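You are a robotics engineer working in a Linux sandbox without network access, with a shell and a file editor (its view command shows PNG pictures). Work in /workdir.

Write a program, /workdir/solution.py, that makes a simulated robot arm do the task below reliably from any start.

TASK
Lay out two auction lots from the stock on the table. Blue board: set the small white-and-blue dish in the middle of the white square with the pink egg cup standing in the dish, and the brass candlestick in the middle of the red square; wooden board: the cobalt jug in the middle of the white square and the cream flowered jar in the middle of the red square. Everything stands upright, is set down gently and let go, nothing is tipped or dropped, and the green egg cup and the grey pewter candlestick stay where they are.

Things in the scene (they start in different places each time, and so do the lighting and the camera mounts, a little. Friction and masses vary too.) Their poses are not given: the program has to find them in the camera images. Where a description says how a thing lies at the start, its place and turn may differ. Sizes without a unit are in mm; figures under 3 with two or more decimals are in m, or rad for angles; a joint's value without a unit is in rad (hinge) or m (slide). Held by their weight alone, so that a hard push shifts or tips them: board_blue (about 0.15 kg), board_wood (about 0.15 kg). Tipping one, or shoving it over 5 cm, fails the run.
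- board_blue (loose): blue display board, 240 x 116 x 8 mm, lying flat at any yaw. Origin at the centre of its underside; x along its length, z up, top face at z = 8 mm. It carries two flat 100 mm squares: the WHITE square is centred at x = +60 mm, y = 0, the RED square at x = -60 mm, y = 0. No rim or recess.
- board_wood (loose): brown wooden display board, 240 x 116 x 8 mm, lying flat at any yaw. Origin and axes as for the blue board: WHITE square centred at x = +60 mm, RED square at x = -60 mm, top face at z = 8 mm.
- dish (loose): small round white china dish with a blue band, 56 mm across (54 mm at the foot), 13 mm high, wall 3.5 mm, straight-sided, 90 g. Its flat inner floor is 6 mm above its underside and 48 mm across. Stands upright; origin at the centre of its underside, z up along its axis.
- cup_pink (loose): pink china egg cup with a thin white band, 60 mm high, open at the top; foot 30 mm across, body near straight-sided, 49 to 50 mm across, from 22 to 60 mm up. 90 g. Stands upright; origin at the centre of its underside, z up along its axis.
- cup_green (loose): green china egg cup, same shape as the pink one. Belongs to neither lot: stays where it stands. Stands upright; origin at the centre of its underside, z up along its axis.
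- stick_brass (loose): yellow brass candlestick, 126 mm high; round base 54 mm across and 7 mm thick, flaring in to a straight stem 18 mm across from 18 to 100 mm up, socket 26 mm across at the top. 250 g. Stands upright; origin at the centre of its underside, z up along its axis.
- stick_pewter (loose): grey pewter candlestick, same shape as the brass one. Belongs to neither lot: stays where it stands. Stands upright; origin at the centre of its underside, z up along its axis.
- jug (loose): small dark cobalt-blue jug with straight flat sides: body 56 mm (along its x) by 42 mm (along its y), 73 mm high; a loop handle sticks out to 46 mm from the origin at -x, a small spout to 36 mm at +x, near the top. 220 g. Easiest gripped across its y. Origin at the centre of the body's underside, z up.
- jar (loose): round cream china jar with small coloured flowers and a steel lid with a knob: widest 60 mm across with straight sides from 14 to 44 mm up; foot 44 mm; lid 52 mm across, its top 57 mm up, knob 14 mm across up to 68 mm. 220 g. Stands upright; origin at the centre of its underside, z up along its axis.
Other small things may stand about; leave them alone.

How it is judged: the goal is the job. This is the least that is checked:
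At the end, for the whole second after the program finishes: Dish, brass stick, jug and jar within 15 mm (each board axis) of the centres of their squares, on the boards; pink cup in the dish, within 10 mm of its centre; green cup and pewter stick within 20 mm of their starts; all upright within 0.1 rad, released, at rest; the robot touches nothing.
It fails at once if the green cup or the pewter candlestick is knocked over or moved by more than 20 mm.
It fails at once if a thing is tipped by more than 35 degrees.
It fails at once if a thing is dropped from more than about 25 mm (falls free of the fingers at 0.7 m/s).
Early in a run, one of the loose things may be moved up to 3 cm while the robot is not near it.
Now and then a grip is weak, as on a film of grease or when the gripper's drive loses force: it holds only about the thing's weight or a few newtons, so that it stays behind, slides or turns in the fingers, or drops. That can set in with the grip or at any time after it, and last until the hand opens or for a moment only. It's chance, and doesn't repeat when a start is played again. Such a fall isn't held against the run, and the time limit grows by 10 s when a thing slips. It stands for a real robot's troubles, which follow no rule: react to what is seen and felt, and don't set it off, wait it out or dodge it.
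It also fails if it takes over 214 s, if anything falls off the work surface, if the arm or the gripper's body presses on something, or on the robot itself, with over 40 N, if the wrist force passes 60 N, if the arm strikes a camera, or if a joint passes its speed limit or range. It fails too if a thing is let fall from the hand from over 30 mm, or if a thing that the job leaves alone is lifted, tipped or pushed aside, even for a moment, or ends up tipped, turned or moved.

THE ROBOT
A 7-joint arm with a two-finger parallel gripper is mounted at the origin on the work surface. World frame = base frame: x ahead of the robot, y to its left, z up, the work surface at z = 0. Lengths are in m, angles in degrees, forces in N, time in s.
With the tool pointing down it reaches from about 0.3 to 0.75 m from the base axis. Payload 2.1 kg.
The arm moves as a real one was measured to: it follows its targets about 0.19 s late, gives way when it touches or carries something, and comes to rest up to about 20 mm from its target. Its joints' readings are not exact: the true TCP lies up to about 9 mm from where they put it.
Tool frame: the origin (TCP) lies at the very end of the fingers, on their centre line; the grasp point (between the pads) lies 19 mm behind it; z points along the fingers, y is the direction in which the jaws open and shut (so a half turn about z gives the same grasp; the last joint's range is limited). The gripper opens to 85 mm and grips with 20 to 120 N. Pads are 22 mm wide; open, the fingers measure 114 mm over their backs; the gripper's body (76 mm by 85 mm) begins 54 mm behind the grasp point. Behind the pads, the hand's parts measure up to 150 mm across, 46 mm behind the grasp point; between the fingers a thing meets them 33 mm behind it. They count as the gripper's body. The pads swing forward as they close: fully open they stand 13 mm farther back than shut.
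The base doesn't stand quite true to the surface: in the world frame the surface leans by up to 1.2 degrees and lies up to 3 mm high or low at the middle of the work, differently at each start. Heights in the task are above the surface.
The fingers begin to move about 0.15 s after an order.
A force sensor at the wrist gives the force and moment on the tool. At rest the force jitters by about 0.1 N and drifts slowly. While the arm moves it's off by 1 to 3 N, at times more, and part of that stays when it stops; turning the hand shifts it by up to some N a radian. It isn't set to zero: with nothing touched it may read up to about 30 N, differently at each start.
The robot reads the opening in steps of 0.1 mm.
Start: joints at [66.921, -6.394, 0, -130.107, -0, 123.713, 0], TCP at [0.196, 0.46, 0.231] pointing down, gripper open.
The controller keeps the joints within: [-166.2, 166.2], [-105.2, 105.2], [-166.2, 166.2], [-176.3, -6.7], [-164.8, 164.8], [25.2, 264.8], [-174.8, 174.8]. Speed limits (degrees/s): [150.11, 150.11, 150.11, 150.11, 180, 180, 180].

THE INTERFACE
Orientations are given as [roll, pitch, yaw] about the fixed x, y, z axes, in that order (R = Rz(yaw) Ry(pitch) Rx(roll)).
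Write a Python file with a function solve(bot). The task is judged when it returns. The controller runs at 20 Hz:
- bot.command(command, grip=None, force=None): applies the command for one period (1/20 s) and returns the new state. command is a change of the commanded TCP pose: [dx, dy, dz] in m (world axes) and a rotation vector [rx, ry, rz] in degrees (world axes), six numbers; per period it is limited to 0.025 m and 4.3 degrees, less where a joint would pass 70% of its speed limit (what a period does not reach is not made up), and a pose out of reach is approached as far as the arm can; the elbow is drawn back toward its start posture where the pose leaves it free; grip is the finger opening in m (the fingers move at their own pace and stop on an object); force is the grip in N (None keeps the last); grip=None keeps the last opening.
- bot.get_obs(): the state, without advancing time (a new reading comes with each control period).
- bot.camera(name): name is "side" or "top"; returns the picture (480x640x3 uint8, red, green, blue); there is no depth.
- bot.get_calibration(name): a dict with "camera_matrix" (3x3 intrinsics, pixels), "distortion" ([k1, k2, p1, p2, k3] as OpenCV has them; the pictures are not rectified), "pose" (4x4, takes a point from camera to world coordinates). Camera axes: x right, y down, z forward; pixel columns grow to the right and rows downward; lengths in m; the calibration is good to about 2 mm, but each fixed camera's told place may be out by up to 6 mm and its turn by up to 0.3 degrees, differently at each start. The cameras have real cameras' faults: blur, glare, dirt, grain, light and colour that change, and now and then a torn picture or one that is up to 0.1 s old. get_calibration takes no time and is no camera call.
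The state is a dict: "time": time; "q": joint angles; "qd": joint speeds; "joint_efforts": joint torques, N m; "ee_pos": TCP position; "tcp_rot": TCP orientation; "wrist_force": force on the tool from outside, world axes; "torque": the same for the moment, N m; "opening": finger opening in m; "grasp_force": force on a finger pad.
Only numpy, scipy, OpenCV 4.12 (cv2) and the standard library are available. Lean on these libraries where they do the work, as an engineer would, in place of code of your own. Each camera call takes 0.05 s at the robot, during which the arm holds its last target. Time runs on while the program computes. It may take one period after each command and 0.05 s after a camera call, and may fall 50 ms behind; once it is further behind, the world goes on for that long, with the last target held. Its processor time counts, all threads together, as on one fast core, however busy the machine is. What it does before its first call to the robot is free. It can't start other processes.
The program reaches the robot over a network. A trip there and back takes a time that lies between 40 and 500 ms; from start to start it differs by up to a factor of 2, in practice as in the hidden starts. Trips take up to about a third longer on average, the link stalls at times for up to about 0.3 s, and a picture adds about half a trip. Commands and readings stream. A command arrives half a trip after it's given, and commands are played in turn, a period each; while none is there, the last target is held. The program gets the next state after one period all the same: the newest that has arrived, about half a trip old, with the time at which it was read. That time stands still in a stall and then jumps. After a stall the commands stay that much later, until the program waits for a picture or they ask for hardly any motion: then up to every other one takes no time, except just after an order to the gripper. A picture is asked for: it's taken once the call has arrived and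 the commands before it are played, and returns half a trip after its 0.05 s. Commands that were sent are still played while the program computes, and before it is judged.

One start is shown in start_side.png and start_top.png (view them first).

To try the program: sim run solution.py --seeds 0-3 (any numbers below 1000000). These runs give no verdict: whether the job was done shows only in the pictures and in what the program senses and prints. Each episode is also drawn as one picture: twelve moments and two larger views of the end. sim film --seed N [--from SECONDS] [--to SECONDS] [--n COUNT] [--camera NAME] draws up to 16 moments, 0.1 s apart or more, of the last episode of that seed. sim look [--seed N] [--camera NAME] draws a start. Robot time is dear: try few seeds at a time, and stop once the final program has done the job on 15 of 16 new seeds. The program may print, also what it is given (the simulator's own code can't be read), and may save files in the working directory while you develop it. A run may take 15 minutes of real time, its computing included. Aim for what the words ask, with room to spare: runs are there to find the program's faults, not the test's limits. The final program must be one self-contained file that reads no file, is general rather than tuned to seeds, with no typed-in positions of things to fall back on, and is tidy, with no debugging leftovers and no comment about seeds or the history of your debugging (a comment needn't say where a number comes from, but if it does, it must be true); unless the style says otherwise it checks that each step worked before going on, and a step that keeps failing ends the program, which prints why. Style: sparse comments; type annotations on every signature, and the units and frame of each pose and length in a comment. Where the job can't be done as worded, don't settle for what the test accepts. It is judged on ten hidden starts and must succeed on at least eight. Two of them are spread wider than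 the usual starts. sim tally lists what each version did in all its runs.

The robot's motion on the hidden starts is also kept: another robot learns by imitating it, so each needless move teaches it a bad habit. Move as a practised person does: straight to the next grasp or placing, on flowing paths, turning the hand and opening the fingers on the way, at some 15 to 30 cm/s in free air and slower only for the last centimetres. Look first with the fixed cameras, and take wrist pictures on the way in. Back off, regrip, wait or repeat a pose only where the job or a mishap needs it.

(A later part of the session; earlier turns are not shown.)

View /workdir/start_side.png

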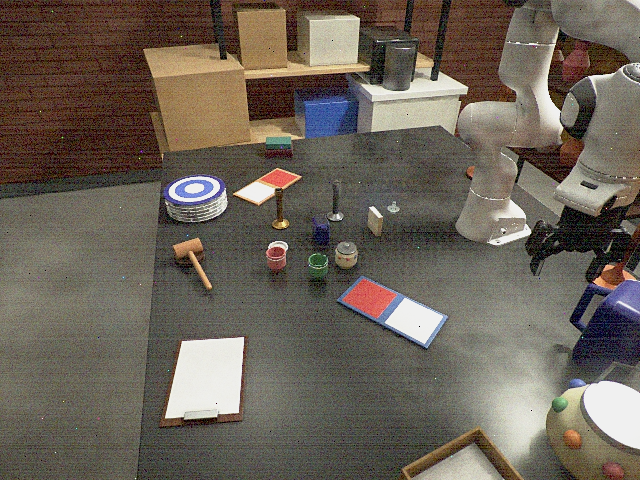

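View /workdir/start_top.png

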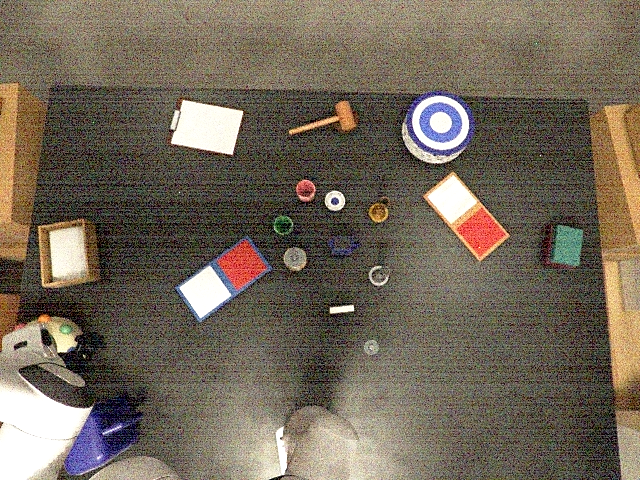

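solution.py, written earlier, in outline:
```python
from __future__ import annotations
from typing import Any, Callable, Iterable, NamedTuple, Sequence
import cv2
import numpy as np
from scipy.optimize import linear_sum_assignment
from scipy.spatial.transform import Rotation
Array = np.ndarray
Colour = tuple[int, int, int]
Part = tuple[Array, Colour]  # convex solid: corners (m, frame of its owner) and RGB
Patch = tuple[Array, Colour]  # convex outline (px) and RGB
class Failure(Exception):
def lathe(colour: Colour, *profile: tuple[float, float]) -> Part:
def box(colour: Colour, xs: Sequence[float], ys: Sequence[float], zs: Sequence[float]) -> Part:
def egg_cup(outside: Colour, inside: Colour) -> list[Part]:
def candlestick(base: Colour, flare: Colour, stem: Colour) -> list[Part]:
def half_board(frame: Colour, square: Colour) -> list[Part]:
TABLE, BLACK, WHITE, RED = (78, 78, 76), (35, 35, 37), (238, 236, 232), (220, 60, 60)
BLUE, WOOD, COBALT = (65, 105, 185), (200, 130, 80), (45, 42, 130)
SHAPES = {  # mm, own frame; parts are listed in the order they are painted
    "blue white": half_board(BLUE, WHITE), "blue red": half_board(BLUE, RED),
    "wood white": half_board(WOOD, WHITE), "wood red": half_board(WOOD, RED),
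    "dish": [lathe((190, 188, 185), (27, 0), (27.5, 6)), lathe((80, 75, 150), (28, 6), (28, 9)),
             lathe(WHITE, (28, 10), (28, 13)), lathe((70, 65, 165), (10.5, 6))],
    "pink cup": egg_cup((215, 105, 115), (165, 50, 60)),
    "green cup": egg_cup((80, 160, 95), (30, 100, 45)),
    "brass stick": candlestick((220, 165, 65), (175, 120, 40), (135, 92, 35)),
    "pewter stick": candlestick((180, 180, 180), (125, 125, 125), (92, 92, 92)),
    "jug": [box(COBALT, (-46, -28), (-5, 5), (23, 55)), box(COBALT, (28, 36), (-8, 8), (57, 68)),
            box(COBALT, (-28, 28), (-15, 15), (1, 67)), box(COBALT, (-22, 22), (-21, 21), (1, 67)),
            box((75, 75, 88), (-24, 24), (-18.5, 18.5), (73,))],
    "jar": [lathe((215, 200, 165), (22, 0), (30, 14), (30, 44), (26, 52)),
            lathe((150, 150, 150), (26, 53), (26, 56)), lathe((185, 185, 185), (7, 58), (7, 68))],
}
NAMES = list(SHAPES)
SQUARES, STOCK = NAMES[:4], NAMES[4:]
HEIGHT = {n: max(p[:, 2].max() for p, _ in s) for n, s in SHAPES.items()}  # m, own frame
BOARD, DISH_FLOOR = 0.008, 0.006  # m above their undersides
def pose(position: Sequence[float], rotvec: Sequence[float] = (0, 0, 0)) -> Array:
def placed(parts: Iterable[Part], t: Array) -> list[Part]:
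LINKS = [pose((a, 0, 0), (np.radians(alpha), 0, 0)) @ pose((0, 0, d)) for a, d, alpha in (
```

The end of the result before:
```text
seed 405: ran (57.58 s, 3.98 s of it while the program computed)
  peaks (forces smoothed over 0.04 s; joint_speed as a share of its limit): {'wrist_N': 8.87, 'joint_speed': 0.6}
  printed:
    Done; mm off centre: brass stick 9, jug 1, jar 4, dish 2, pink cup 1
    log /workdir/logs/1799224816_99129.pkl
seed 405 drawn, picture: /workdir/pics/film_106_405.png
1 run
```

```bash
cd /workdir && python3 dev/an.py logs/1799224816_99129.pkl | head -80; cat > dev/ends.py <<'E'
import sys,cv2,glob,numpy as np,os
rows=[]
for s in sys.argv[1:]:
    f=max(glob.glob(f'pics/film_*_{s}.png'),key=os.path.getmtime);im=cv2.imread(f)
    a=cv2.resize(im[675+110:675+370,90:510],None,fx=1.15,fy=1.15);b=cv2.resize(im[675+140:675+400,720:1140],None,fx=1.15,fy=1.15)
    r=np.hstack([a,b]);cv2.putText(r,s,(5,20),0,.7,(0,255,255),2);rows.append(r)
if len(rows)%2: rows.append(rows[0]*0)
cv2.imwrite('pics/e.png',np.vstack([np.hstack(rows[i:i+2]) for i in range(0,len(rows),2)]))
E
python3 dev/ends.py 400 401 402 403 404 405 406 407
```

View /workdir/pics/e.png

```text
lag 8 [-1.7 -1.8  0.9 -0.7 -2.9  3.  -1.7  1.3 -0.4 -2.  -1.  -0.7 -1.2 12.7 -1.3  2.2 -0.1  3.9  1.4  1.   1.6  0. ]
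  0.0-  5.3    0 survey []
  9.6-  9.6   55 put ('blue white', array([ 0.3, -0.3]))
  9.6-  9.6   55 put ('blue red', array([ 0.4, -0.3]))
  8.8-  9.6   55 look ['blued', 'blute', 'brack', 'dissh', 'greup', 'jarar', 'jugug', 'pewck', 'pinup', 'wooed', 'woote']
 11.8- 12.2   96 look ['blued', 'blute', 'dissh', 'woote']
 11.8- 12.5  101 close ['brass stick']
  5.3- 12.5  101 pick ('brass stick', array([530.4, 202. ,  91.1,  66.9]), 58, 80)
 15.6- 17.3  197 touch_down [array([ 0.4, -0.3,  0.1,  1. ])]
 17.3- 17.7  198 look ['dissh', 'greup', 'jarar', 'pewck', 'pinup', 'wooed', 'woote']
 17.3- 17.9  199 let_go ['brass stick', 0.05]
 20.8- 21.1  255 look ['blued', 'blute', 'brack', 'dissh', 'greup', 'jarar', 'jugug', 'pewck', 'pinup', 'wooed', 'woote']
 22.6- 22.9  282 look ['blued', 'blute', 'dissh', 'wooed', 'woote']
 22.5- 23.2  285 close ['jug']
 17.9- 23.2  285 pick ('jug', array([446.6, 104.4,  36.9, -32. ]), 74, 41)
 25.3- 26.7  355 touch_down [array([ 0.6,  0.4,  0. , -0.6])]
 26.8- 27.2  356 look ['blued', 'blute', 'brack', 'dissh', 'greup', 'jarar', 'pewck', 'pinup', 'woote']
 26.7- 27.3  357 let_go ['jug', 0.066]
 29.7- 30.1  404 look ['blued', 'blute', 'brack', 'dissh', 'greup', 'jarar', 'jugug', 'pewck', 'pinup', 'wooed', 'woote']
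 32.2- 32.6  444 look ['blued', 'blute', 'dissh', 'wooed', 'woote']
 32.1- 32.9  447 close ['jar']
 27.3- 32.9  447 pick ('jar', array([591.4,  47.5,  17.6, -32. ]), 85, 24)
 34.9- 36.3  516 touch_down [array([ 0.5,  0.4,  0. , -0.2])]
 36.4- 36.9  517 look ['blued', 'blute', 'brack', 'dissh', 'greup', 'pewck', 'pinup', 'wooed', 'woote']
 36.3- 37.0  518 let_go ['jar', 0.08399999999999999]
 40.1- 40.5  579 look ['blute', 'dissh', 'greup', 'jarar', 'jugug', 'pinup', 'wooed', 'woote']
 42.3- 42.7  613 look ['blued', 'blute', 'wooed', 'woote']
 42.3- 43.0  616 close ['dish']
 37.0- 43.0  616 pick ('dish', array([478.3, -67.2,  -3.9, -92. ]), 85, 21)
 44.5- 46.2  680 touch_down [array([ 0.3, -0.2,  0. , -1.6])]
 46.2- 46.6  681 look ['blued', 'brack', 'greup', 'jarar', 'jugug', 'pewck', 'pinup', 'wooed', 'woote']
 46.2- 46.9  683 let_go ['dish', 0.08]
 48.8- 49.1  721 look ['blute', 'dissh', 'greup', 'jarar', 'jugug', 'pinup', 'wooed', 'woote']
 50.3- 50.7  742 look ['blued', 'blute', 'dissh', 'wooed', 'woote']
 50.3- 51.0  747 close ['pink cup']
 46.9- 51.0  747 pick ('pink cup', array([493. ,  17.4,  25.5, -92. ]), 82, 85)
 53.0- 54.3  813 touch_down [array([ 0.3, -0.2,  0. , -1.6])]
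 54.3- 54.7  814 look ['blued', 'brack', 'greup', 'jarar', 'jugug', 'pewck', 'wooed', 'woote']
 54.3- 54.9  815 let_go ['pink cup', 0.07400000000000001]
 55.7- 56.0  831 look ['blued', 'blute', 'brack', 'dissh', 'greup', 'jarar', 'jugug', 'pewck', 'pinup', 'wooed', 'woote']
  0.0- 56.0  831 run []
```

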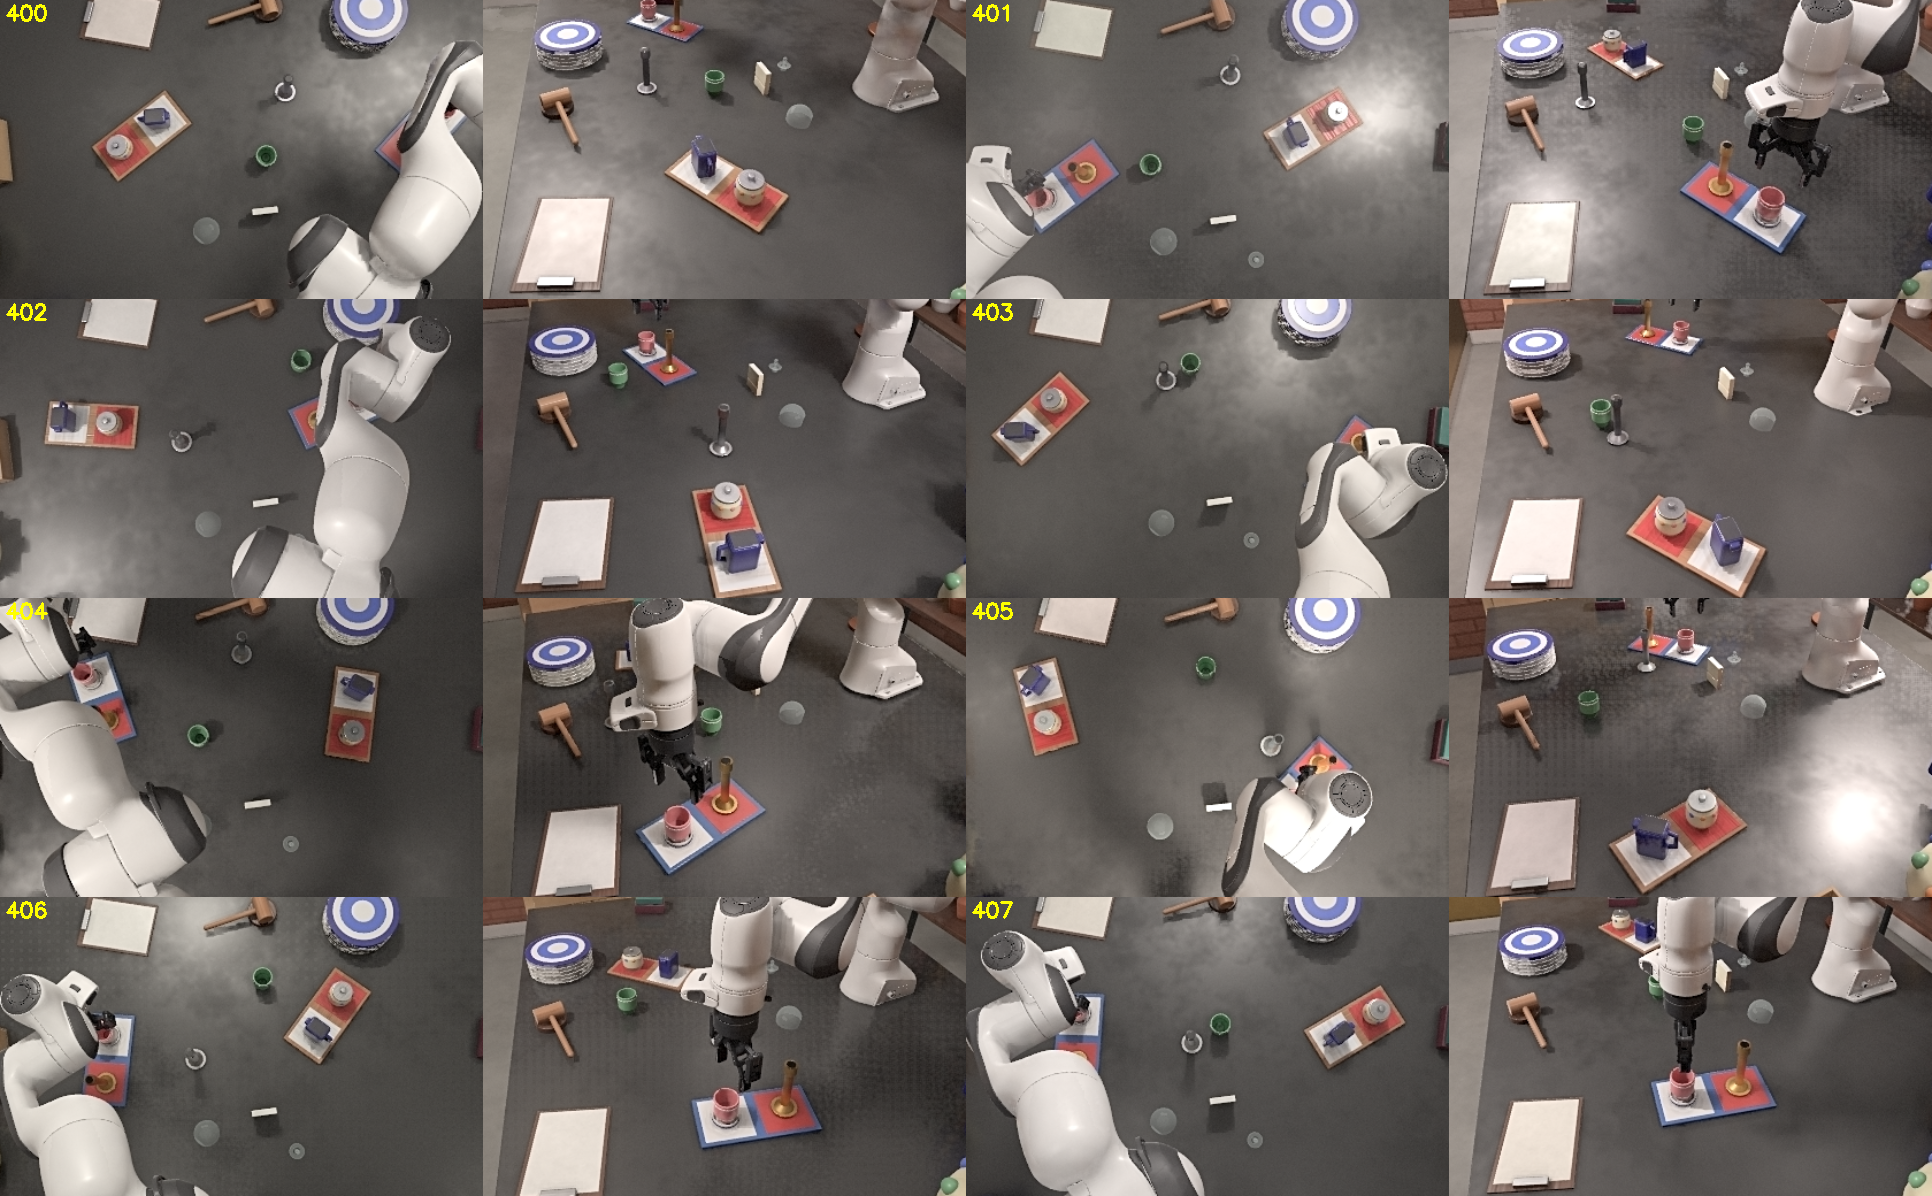

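```bash
cd /workdir && cat > dev/t11.py <<'E'
import sys;sys.path.insert(0,'.')
import pickle,glob
from solution import *
np.set_printoptions(precision=1,suppress=True,linewidth=200)
L=pickle.load(open(sys.argv[1],'rb'))
for n,im,o,k,x,yaw,st in L['pics']:
    if o['time']>8: print('%.1f'%o['time'],n,'stick',x[SPOT['brass stick']]*1e3,'red',x[SPOT['blue red']]*1e3,'wh',x[SPOT['blue white']]*1e3,'J',x[JOINTS]*1e3,'H',x[HOLD]*1e3)
for i in range(185,201):
    s=L['steps'][i];print(i,np.array(s[0]['ee_pos'])*1e3,s[1][:3]*1e3,np.array(s[0]['tcp_rot']))
E
python3 dev/t11.py logs/1799224816_99129.pkl; cat dev/crop.py
```

```text
9.2 top stick [530.4 202. ] red [ 440.3 -342.7] wh [ 353.7 -262. ] J [0. 0. 0. 0. 0. 0. 0.] H [0. 0.]
9.6 side stick [530.4 202. ] red [ 440.3 -342.7] wh [ 353.7 -262. ] J [0. 0. 0. 0. 0. 0. 0.] H [0. 0.]
12.2 top stick [533.2 202.7] red [ 428.3 -333.2] wh [ 341.9 -252.7] J [ 1.1 -2.6  0.7  0.5 -0.7  1.   0. ] H [0. 0.]
17.7 top stick [ 431.1 -330.1] red [ 428.1 -332.8] wh [ 341.4 -252.1] J [ 1.7 -2.2  1.1  1.  -0.9  0.9  0. ] H [-4.  90.8]
21.1 side stick [ 432.  -329.1] red [ 427.4 -330.6] wh [ 340.8 -250. ] J [ 2.9 -2.   2.3  1.4 -1.   0.7  0. ] H [-3.9 90.7]
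22.9 top stick [ 432.9 -327.6] red [ 427.1 -330.5] wh [ 340.5 -249.9] J [ 3.  -2.2  2.4  0.9 -0.7  0.2 -0. ] H [-3.4 90.7]
27.2 top stick [ 433.  -326.8] red [ 427.2 -330.1] wh [ 340.6 -249.5] J [ 3.3 -0.2  2.2  0.9 -0.8  0.8 -0. ] H [-1.7 39.8]
30.1 side stick [ 434.4 -325.9] red [ 426.9 -329.9] wh [ 340.2 -249.3] J [ 2.  -0.2  3.6  0.5 -0.5  0.9 -0. ] H [-1.9 39.8]
32.6 top stick [ 434.4 -325.9] red [ 427.  -329.8] wh [ 340.3 -249.2] J [ 2.2 -0.3  3.8  0.8  0.5  1.1 -0. ] H [-2.5 40. ]
36.9 top stick [ 434.6 -325.9] red [ 427.1 -329.8] wh [ 340.5 -249.2] J [ 2.1 -0.1  3.8  0.9  0.6  1.3 -0. ] H [-2.6 20. ]
40.5 side stick [ 434.7 -325.8] red [ 427.1 -329.8] wh [ 340.4 -249.2] J [ 2.1 -0.1  3.8  0.8  0.7  1.3 -0. ] H [-2.7 20. ]
42.7 top stick [ 434.8 -326.3] red [ 427.2 -330.3] wh [ 340.5 -249.7] J [ 1.8 -0.1  4.   1.2  1.1  1.7 -0. ] H [-2.4 20.2]
46.6 top stick [ 434.7 -326.2] red [ 427.  -330.2] wh [ 340.3 -249.6] J [ 1.9 -0.2  3.9  1.1  1.1  1.7 -0. ] H [ 0.2 -0.8]
49.1 side stick [ 434.8 -326.1] red [ 427.  -330.1] wh [ 340.3 -249.5] J [ 2.  -0.1  3.9  1.1  0.9  1.5 -0. ] H [ 0.2 -0.8]
50.7 top stick [ 434.8 -326.1] red [ 427.1 -330.2] wh [ 340.4 -249.5] J [ 2.  -0.   3.8  1.   0.9  1.5 -0. ] H [ 0.2 -0.8]
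54.7 top stick [ 434.8 -326.2] red [ 427.  -330.2] wh [ 340.3 -249.5] J [ 2.1 -0.2  3.8  1.4  1.1  1.7 -0. ] H [-0.5 28.1]
56.0 side stick [ 434.8 -326.1] red [ 427.  -330.1] wh [ 340.3 -249.4] J [ 2.2 -0.1  3.9  1.5  0.9  1.6 -0. ] H [-0.6 28.1]
185 [ 428.8 -327.5  102.5] [ 429.  -329.8   96.8] [-179.3   -0.2   57.2]
186 [ 429.  -327.6  102.2] [ 429.  -329.8   95.8] [-179.3   -0.2   57.2]
187 [ 429.3 -327.7  101.3] [ 429.  -329.8   94.8] [-179.3   -0.3   57.2]
188 [ 429.3 -327.7  100.9] [ 429.  -329.8   93.8] [-179.4   -0.3   57.2]
189 [ 429.5 -327.8  100. ] [ 429.  -329.8   92.8] [-179.4   -0.4   57.2]
190 [ 429.6 -327.9   99.3] [ 429.  -329.8   91.8] [-179.4   -0.4   57.1]
191 [ 429.7 -328.    98.7] [ 429.  -329.8   90.8] [-179.4   -0.4   57.1]
192 [ 429.9 -328.    97.9] [ 429.  -329.8   89.8] [-179.4   -0.4   57.1]
193 [ 430.  -328.1   96.7] [ 429.  -329.8   88.8] [-179.4   -0.5   57.1]
194 [ 430.1 -328.2   95.8] [ 429.  -329.8   87.8] [-179.4   -0.5   57.1]
195 [ 430.7 -328.2   95.4] [ 429.  -329.8   86.8] [-179.5   -0.5   57.1]
196 [ 431.1 -328.1   95.3] [ 429.  -329.8   85.8] [-179.6   -0.5   57.1]
197 [ 431.1 -328.2   95.3] [ 429.  -329.8   94.3] [-179.6   -0.6   57.1]
198 [ 432.5 -328.5   95.2] [ 429.  -329.8   94.3] [-179.9   -0.9   57.1]
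199 [ 432.5 -328.4   95.2] [ 429.1 -329.8   94.6] [-179.9   -0.9   57.1]
200 [ 432.6 -328.4   95.2] [ 429.1 -329.8   96.4] [-179.9   -0.9   57.1]
import sys;sys.path.insert(0,'.');sys.path.insert(0,'dev')
import pickle,glob
from solution import *
d=pickle.load(open(sys.argv[1],'rb'));name=sys.argv[2];t0,t1=map(float,sys.argv[3:5]);out=[]
sc=Scene(d['cal'])
P=d['pics']
for i,p in enumerate(P):
    if not t0<=p[2]['time']<=t1: continue
    nx=next((r for r in P[i+1:] if r[3]>p[3]),None)
    sc.x,sc.yaw,sc.standing=(nx[4:7] if nx else (d['x'],p[5],p[6]))
    c=sc.project(p[0],sc.base(name)+(0,0,.05),sc.x)[0];s=5
    M=np.array([[s,0,237-s*c[0]],[0,s,237-s*c[1]]]);o=cv2.warpAffine(p[1][...,::-1],M,(475,475),flags=cv2.INTER_CUBIC)
    for q,_ in sc.drawn(p[0],name)[:1]+sc.drawn(p[0],name)[-1:]: cv2.polylines(o,[np.int32((q@M[:,:2]+M[:,2])*16)],1,(255,255,0),1,cv2.LINE_AA,4)
    cv2.putText(o,'%.1f'%p[2]['time'],(5,20),0,.7,(0,255,255));out.append(o)
out=out[:16];out+=[out[0]*0]*(-len(out)%4)
cv2.imwrite('pics/a.png',np.vstack([np.hstack(out[i:i+4]) for i in range(0,len(out),4)]))
```

```bash
cd /workdir && cp solution.py dev/v13.py && sim run solution.py --seeds 500-507 | grep -v drawn; python3 dev/ends.py 500 501 502 503 504 505 506 507
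```

View /workdir/pics/e.png

```text
seed 500: ran (57.24 s, 2.44 s of it while the program computed)
  peaks (forces smoothed over 0.04 s; joint_speed as a share of its limit): {'wrist_N': 9.76, 'joint_speed': 0.27}
  printed:
    dish: the grip weakened, setting it back down
    Done; mm off centre: brass stick 3, jug 1, jar 3, dish 2, pink cup 1
seed 501: ran (54.0 s, 2.3 s of it while the program computed)
  peaks (forces smoothed over 0.04 s; joint_speed as a share of its limit): {'wrist_N': 8.26, 'joint_speed': 0.35}
  printed:
    Done; mm off centre: brass stick 4, jug 4, jar 5, dish 4, pink cup 1
seed 502: ran (56.57 s, 2.83 s of it while the program computed)
  peaks (forces smoothed over 0.04 s; joint_speed as a share of its limit): {'wrist_N': 8.5, 'joint_speed': 0.32}
  printed:
    Done; mm off centre: brass stick 7, jug 1, jar 2, dish 6, pink cup 2
seed 503: ran (50.56 s, 2.35 s of it while the program computed)
  peaks (forces smoothed over 0.04 s; joint_speed as a share of its limit): {'wrist_N': 9.63, 'joint_speed': 0.43}
  printed:
    Done; mm off centre: brass stick 3, jug 4, jar 2, dish 4, pink cup 3
seed 504: ran (53.5 s, 2.64 s of it while the program computed)
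  peaks (forces smoothed over 0.04 s; joint_speed as a share of its limit): {'wrist_N': 8.99, 'joint_speed': 0.59}
  printed:
    Done; mm off centre: brass stick 4, jug 1, jar 1, dish 4, pink cup 4
seed 505: ran (52.88 s, 3.57 s of it while the program computed)
  peaks (forces smoothed over 0.04 s; joint_speed as a share of its limit): {'wrist_N': 10.26, 'joint_speed': 0.55}
  printed:
    Done; mm off centre: brass stick 5, jug 2, jar 4, dish 4, pink cup 1
seed 506: ran (49.83 s, 3.55 s of it while the program computed)
  peaks (forces smoothed over 0.04 s; joint_speed as a share of its limit): {'wrist_N': 9.59, 'joint_speed': 0.35}
  printed:
    Done; mm off centre: brass stick 2, jug 1, jar 2, dish 2, pink cup 0
seed 507: ran (57.42 s, 2.23 s of it while the program computed)
  peaks (forces smoothed over 0.04 s; joint_speed as a share of its limit): {'wrist_N': 8.56, 'joint_speed': 0.58}
  printed:
    Done; mm off centre: brass stick 2, jug 3, jar 3, dish 2, pink cup 2
8 run
```

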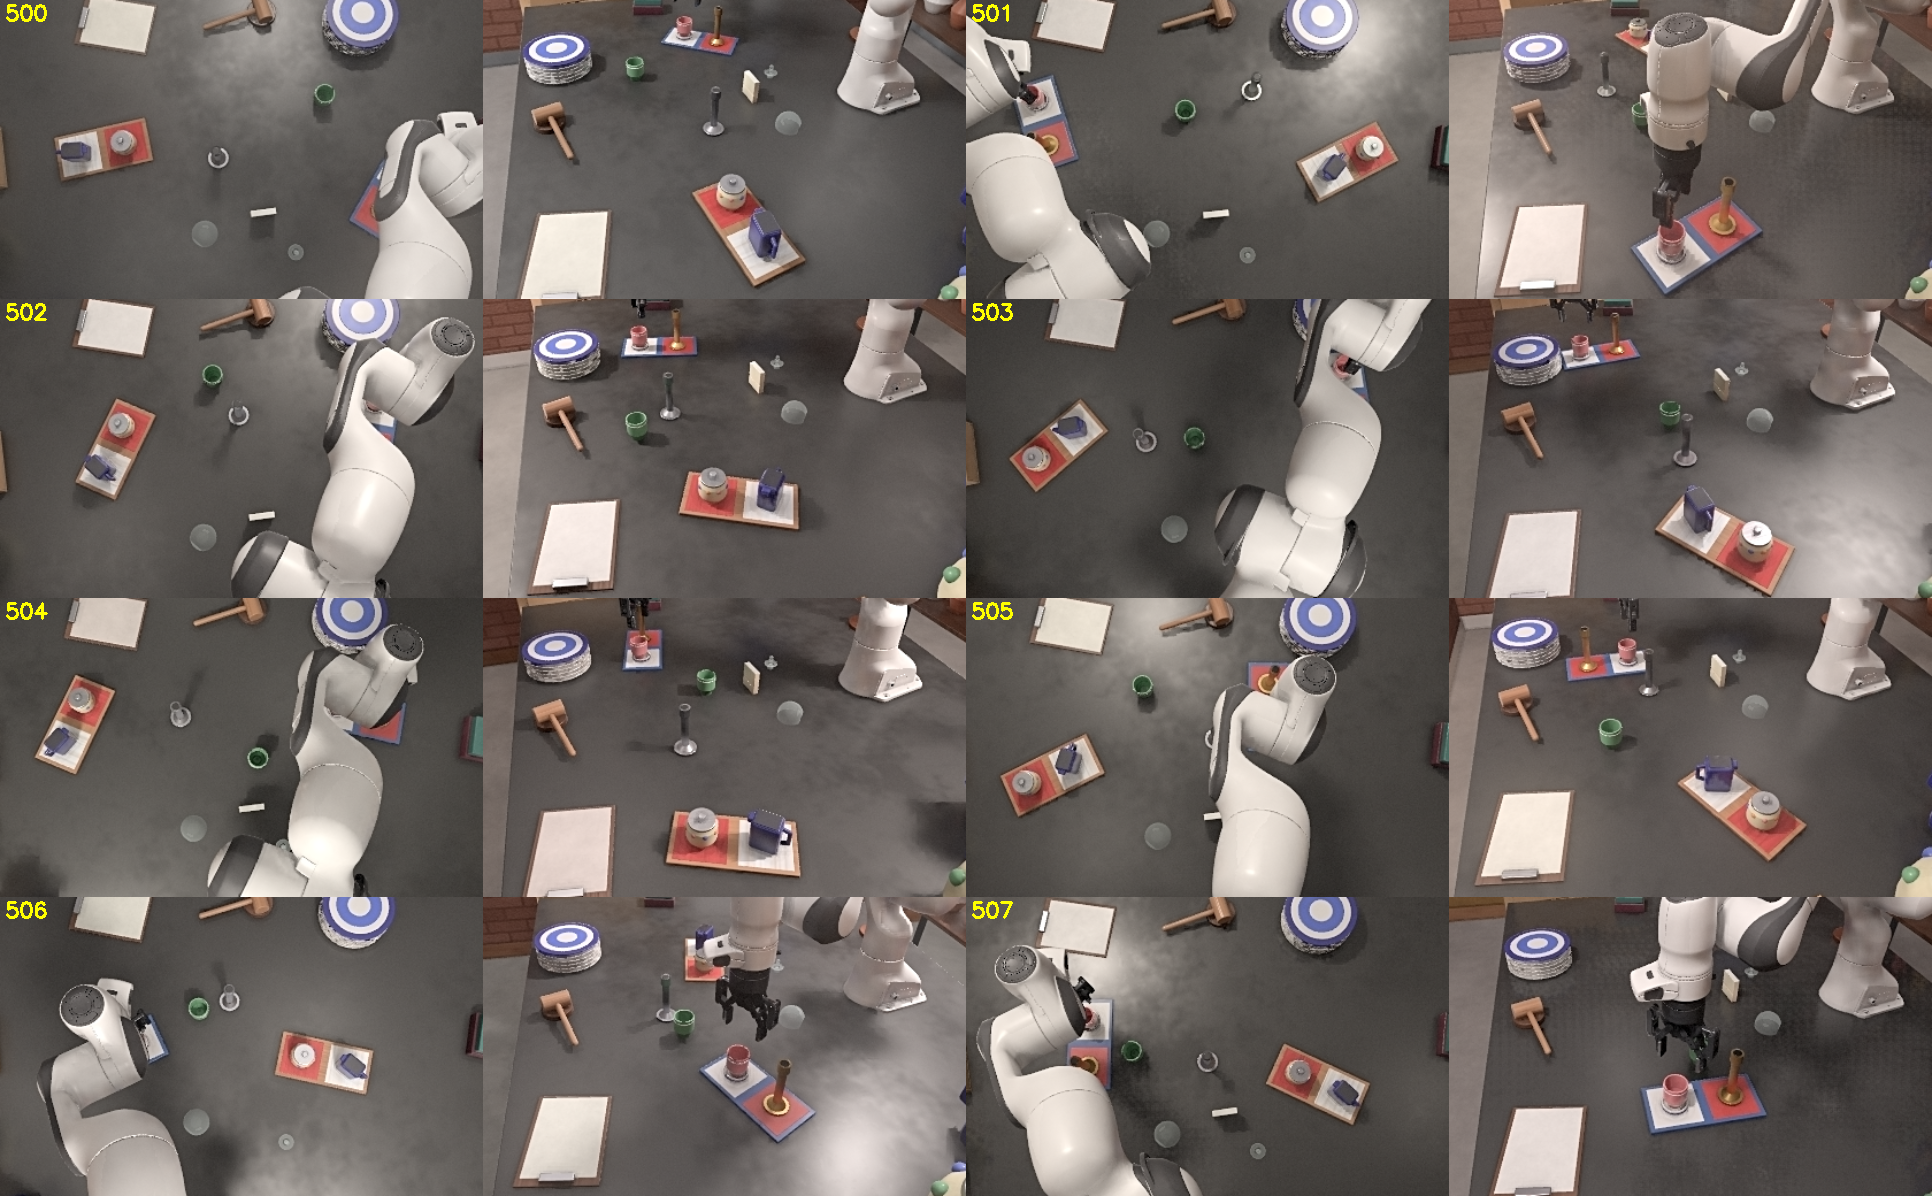

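```bash
cd /workdir && sim run solution.py --seeds 508-515 | grep -v drawn; python3 dev/ends.py 508 509 510 511 512 513 514 515; sim tally | tail -4
```

View /workdir/pics/e.png

```text
seed 508: ran (53.68 s, 2.62 s of it while the program computed)
  peaks (forces smoothed over 0.04 s; joint_speed as a share of its limit): {'wrist_N': 8.48, 'joint_speed': 0.3}
  printed:
    Done; mm off centre: brass stick 7, jug 3, jar 3, dish 3, pink cup 1
seed 509: ran (55.18 s, 2.53 s of it while the program computed)
  peaks (forces smoothed over 0.04 s; joint_speed as a share of its limit): {'wrist_N': 8.75, 'joint_speed': 0.37}
  printed:
    Done; mm off centre: brass stick 3, jug 1, jar 1, dish 4, pink cup 3
seed 510: ran (50.63 s, 2.17 s of it while the program computed)
  peaks (forces smoothed over 0.04 s; joint_speed as a share of its limit): {'wrist_N': 10.88, 'joint_speed': 0.32}
  printed:
    Done; mm off centre: brass stick 4, jug 5, jar 5, dish 3, pink cup 2
seed 511: ran (52.47 s, 3.32 s of it while the program computed)
  peaks (forces smoothed over 0.04 s; joint_speed as a share of its limit): {'wrist_N': 11.01, 'joint_speed': 0.35}
  printed:
    Done; mm off centre: brass stick 4, jug 4, jar 2, dish 1, pink cup 2
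seed 512: ran (51.72 s, 2.88 s of it while the program computed)
  peaks (forces smoothed over 0.04 s; joint_speed as a share of its limit): {'wrist_N': 14.75, 'joint_speed': 0.61}
  printed:
    Done; mm off centre: brass stick 3, jug 1, jar 5, dish 5, pink cup 3
seed 513: ran (52.9 s, 2.86 s of it while the program computed)
  peaks (forces smoothed over 0.04 s; joint_speed as a share of its limit): {'wrist_N': 7.12, 'joint_speed': 0.5}
  printed:
    Done; mm off centre: brass stick 1, jug 4, jar 3, dish 2, pink cup 4
seed 514: ran (48.72 s, 2.15 s of it while the program computed)
  peaks (forces smoothed over 0.04 s; joint_speed as a share of its limit): {'wrist_N': 10.09, 'joint_speed': 0.28}
  printed:
    Done; mm off centre: brass stick 3, jug 5, jar 1, dish 1, pink cup 1
seed 515: ran (54.77 s, 2.17 s of it while the program computed)
  peaks (forces smoothed over 0.04 s; joint_speed as a share of its limit): {'wrist_N': 8.49, 'joint_speed': 0.52}
  printed:
    Done; mm off centre: brass stick 7, jug 1, jar 5, dish 2, pink cup 0
8 run
version 13, solution.py: 10 runs, on seeds 313,315,400-407; peak wrist force 11 N, highest fall 0 mm, largest shift of a thing to be left alone 0 mm
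version 14, dev/cap2.py: 1 runs, on seeds 405; peak wrist force 0 N, highest fall 0 mm, largest shift of a thing to be left alone 0 mm
version 15, dev/logged.py: 1 runs, on seeds 405; peak wrist force 9 N, highest fall 0 mm, largest shift of a thing to be left alone 0 mm
version 16, solution.py as it stands: 16 runs, on seeds 500-515; peak wrist force 15 N, highest fall 0 mm, largest shift of a thing to be left alone 0 mm
```

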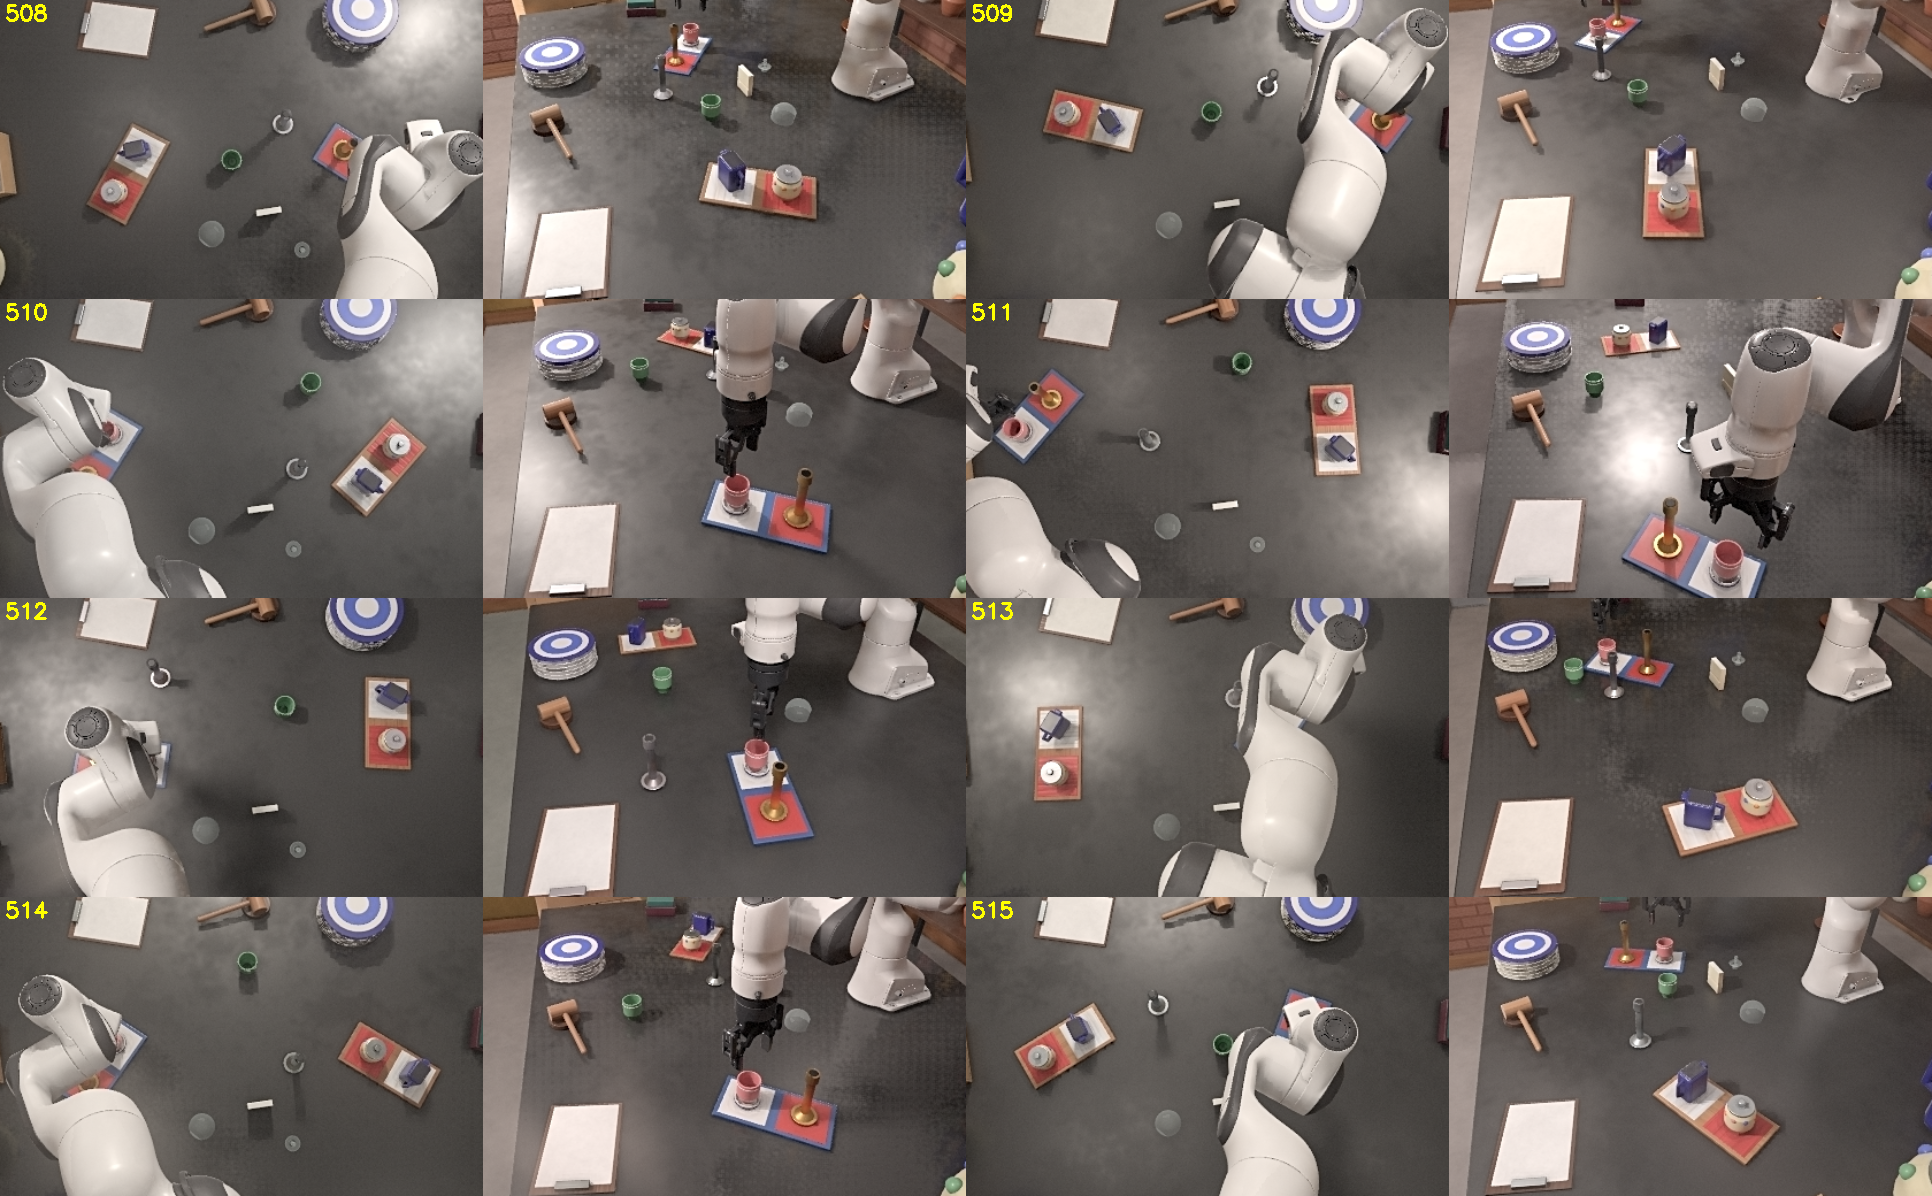

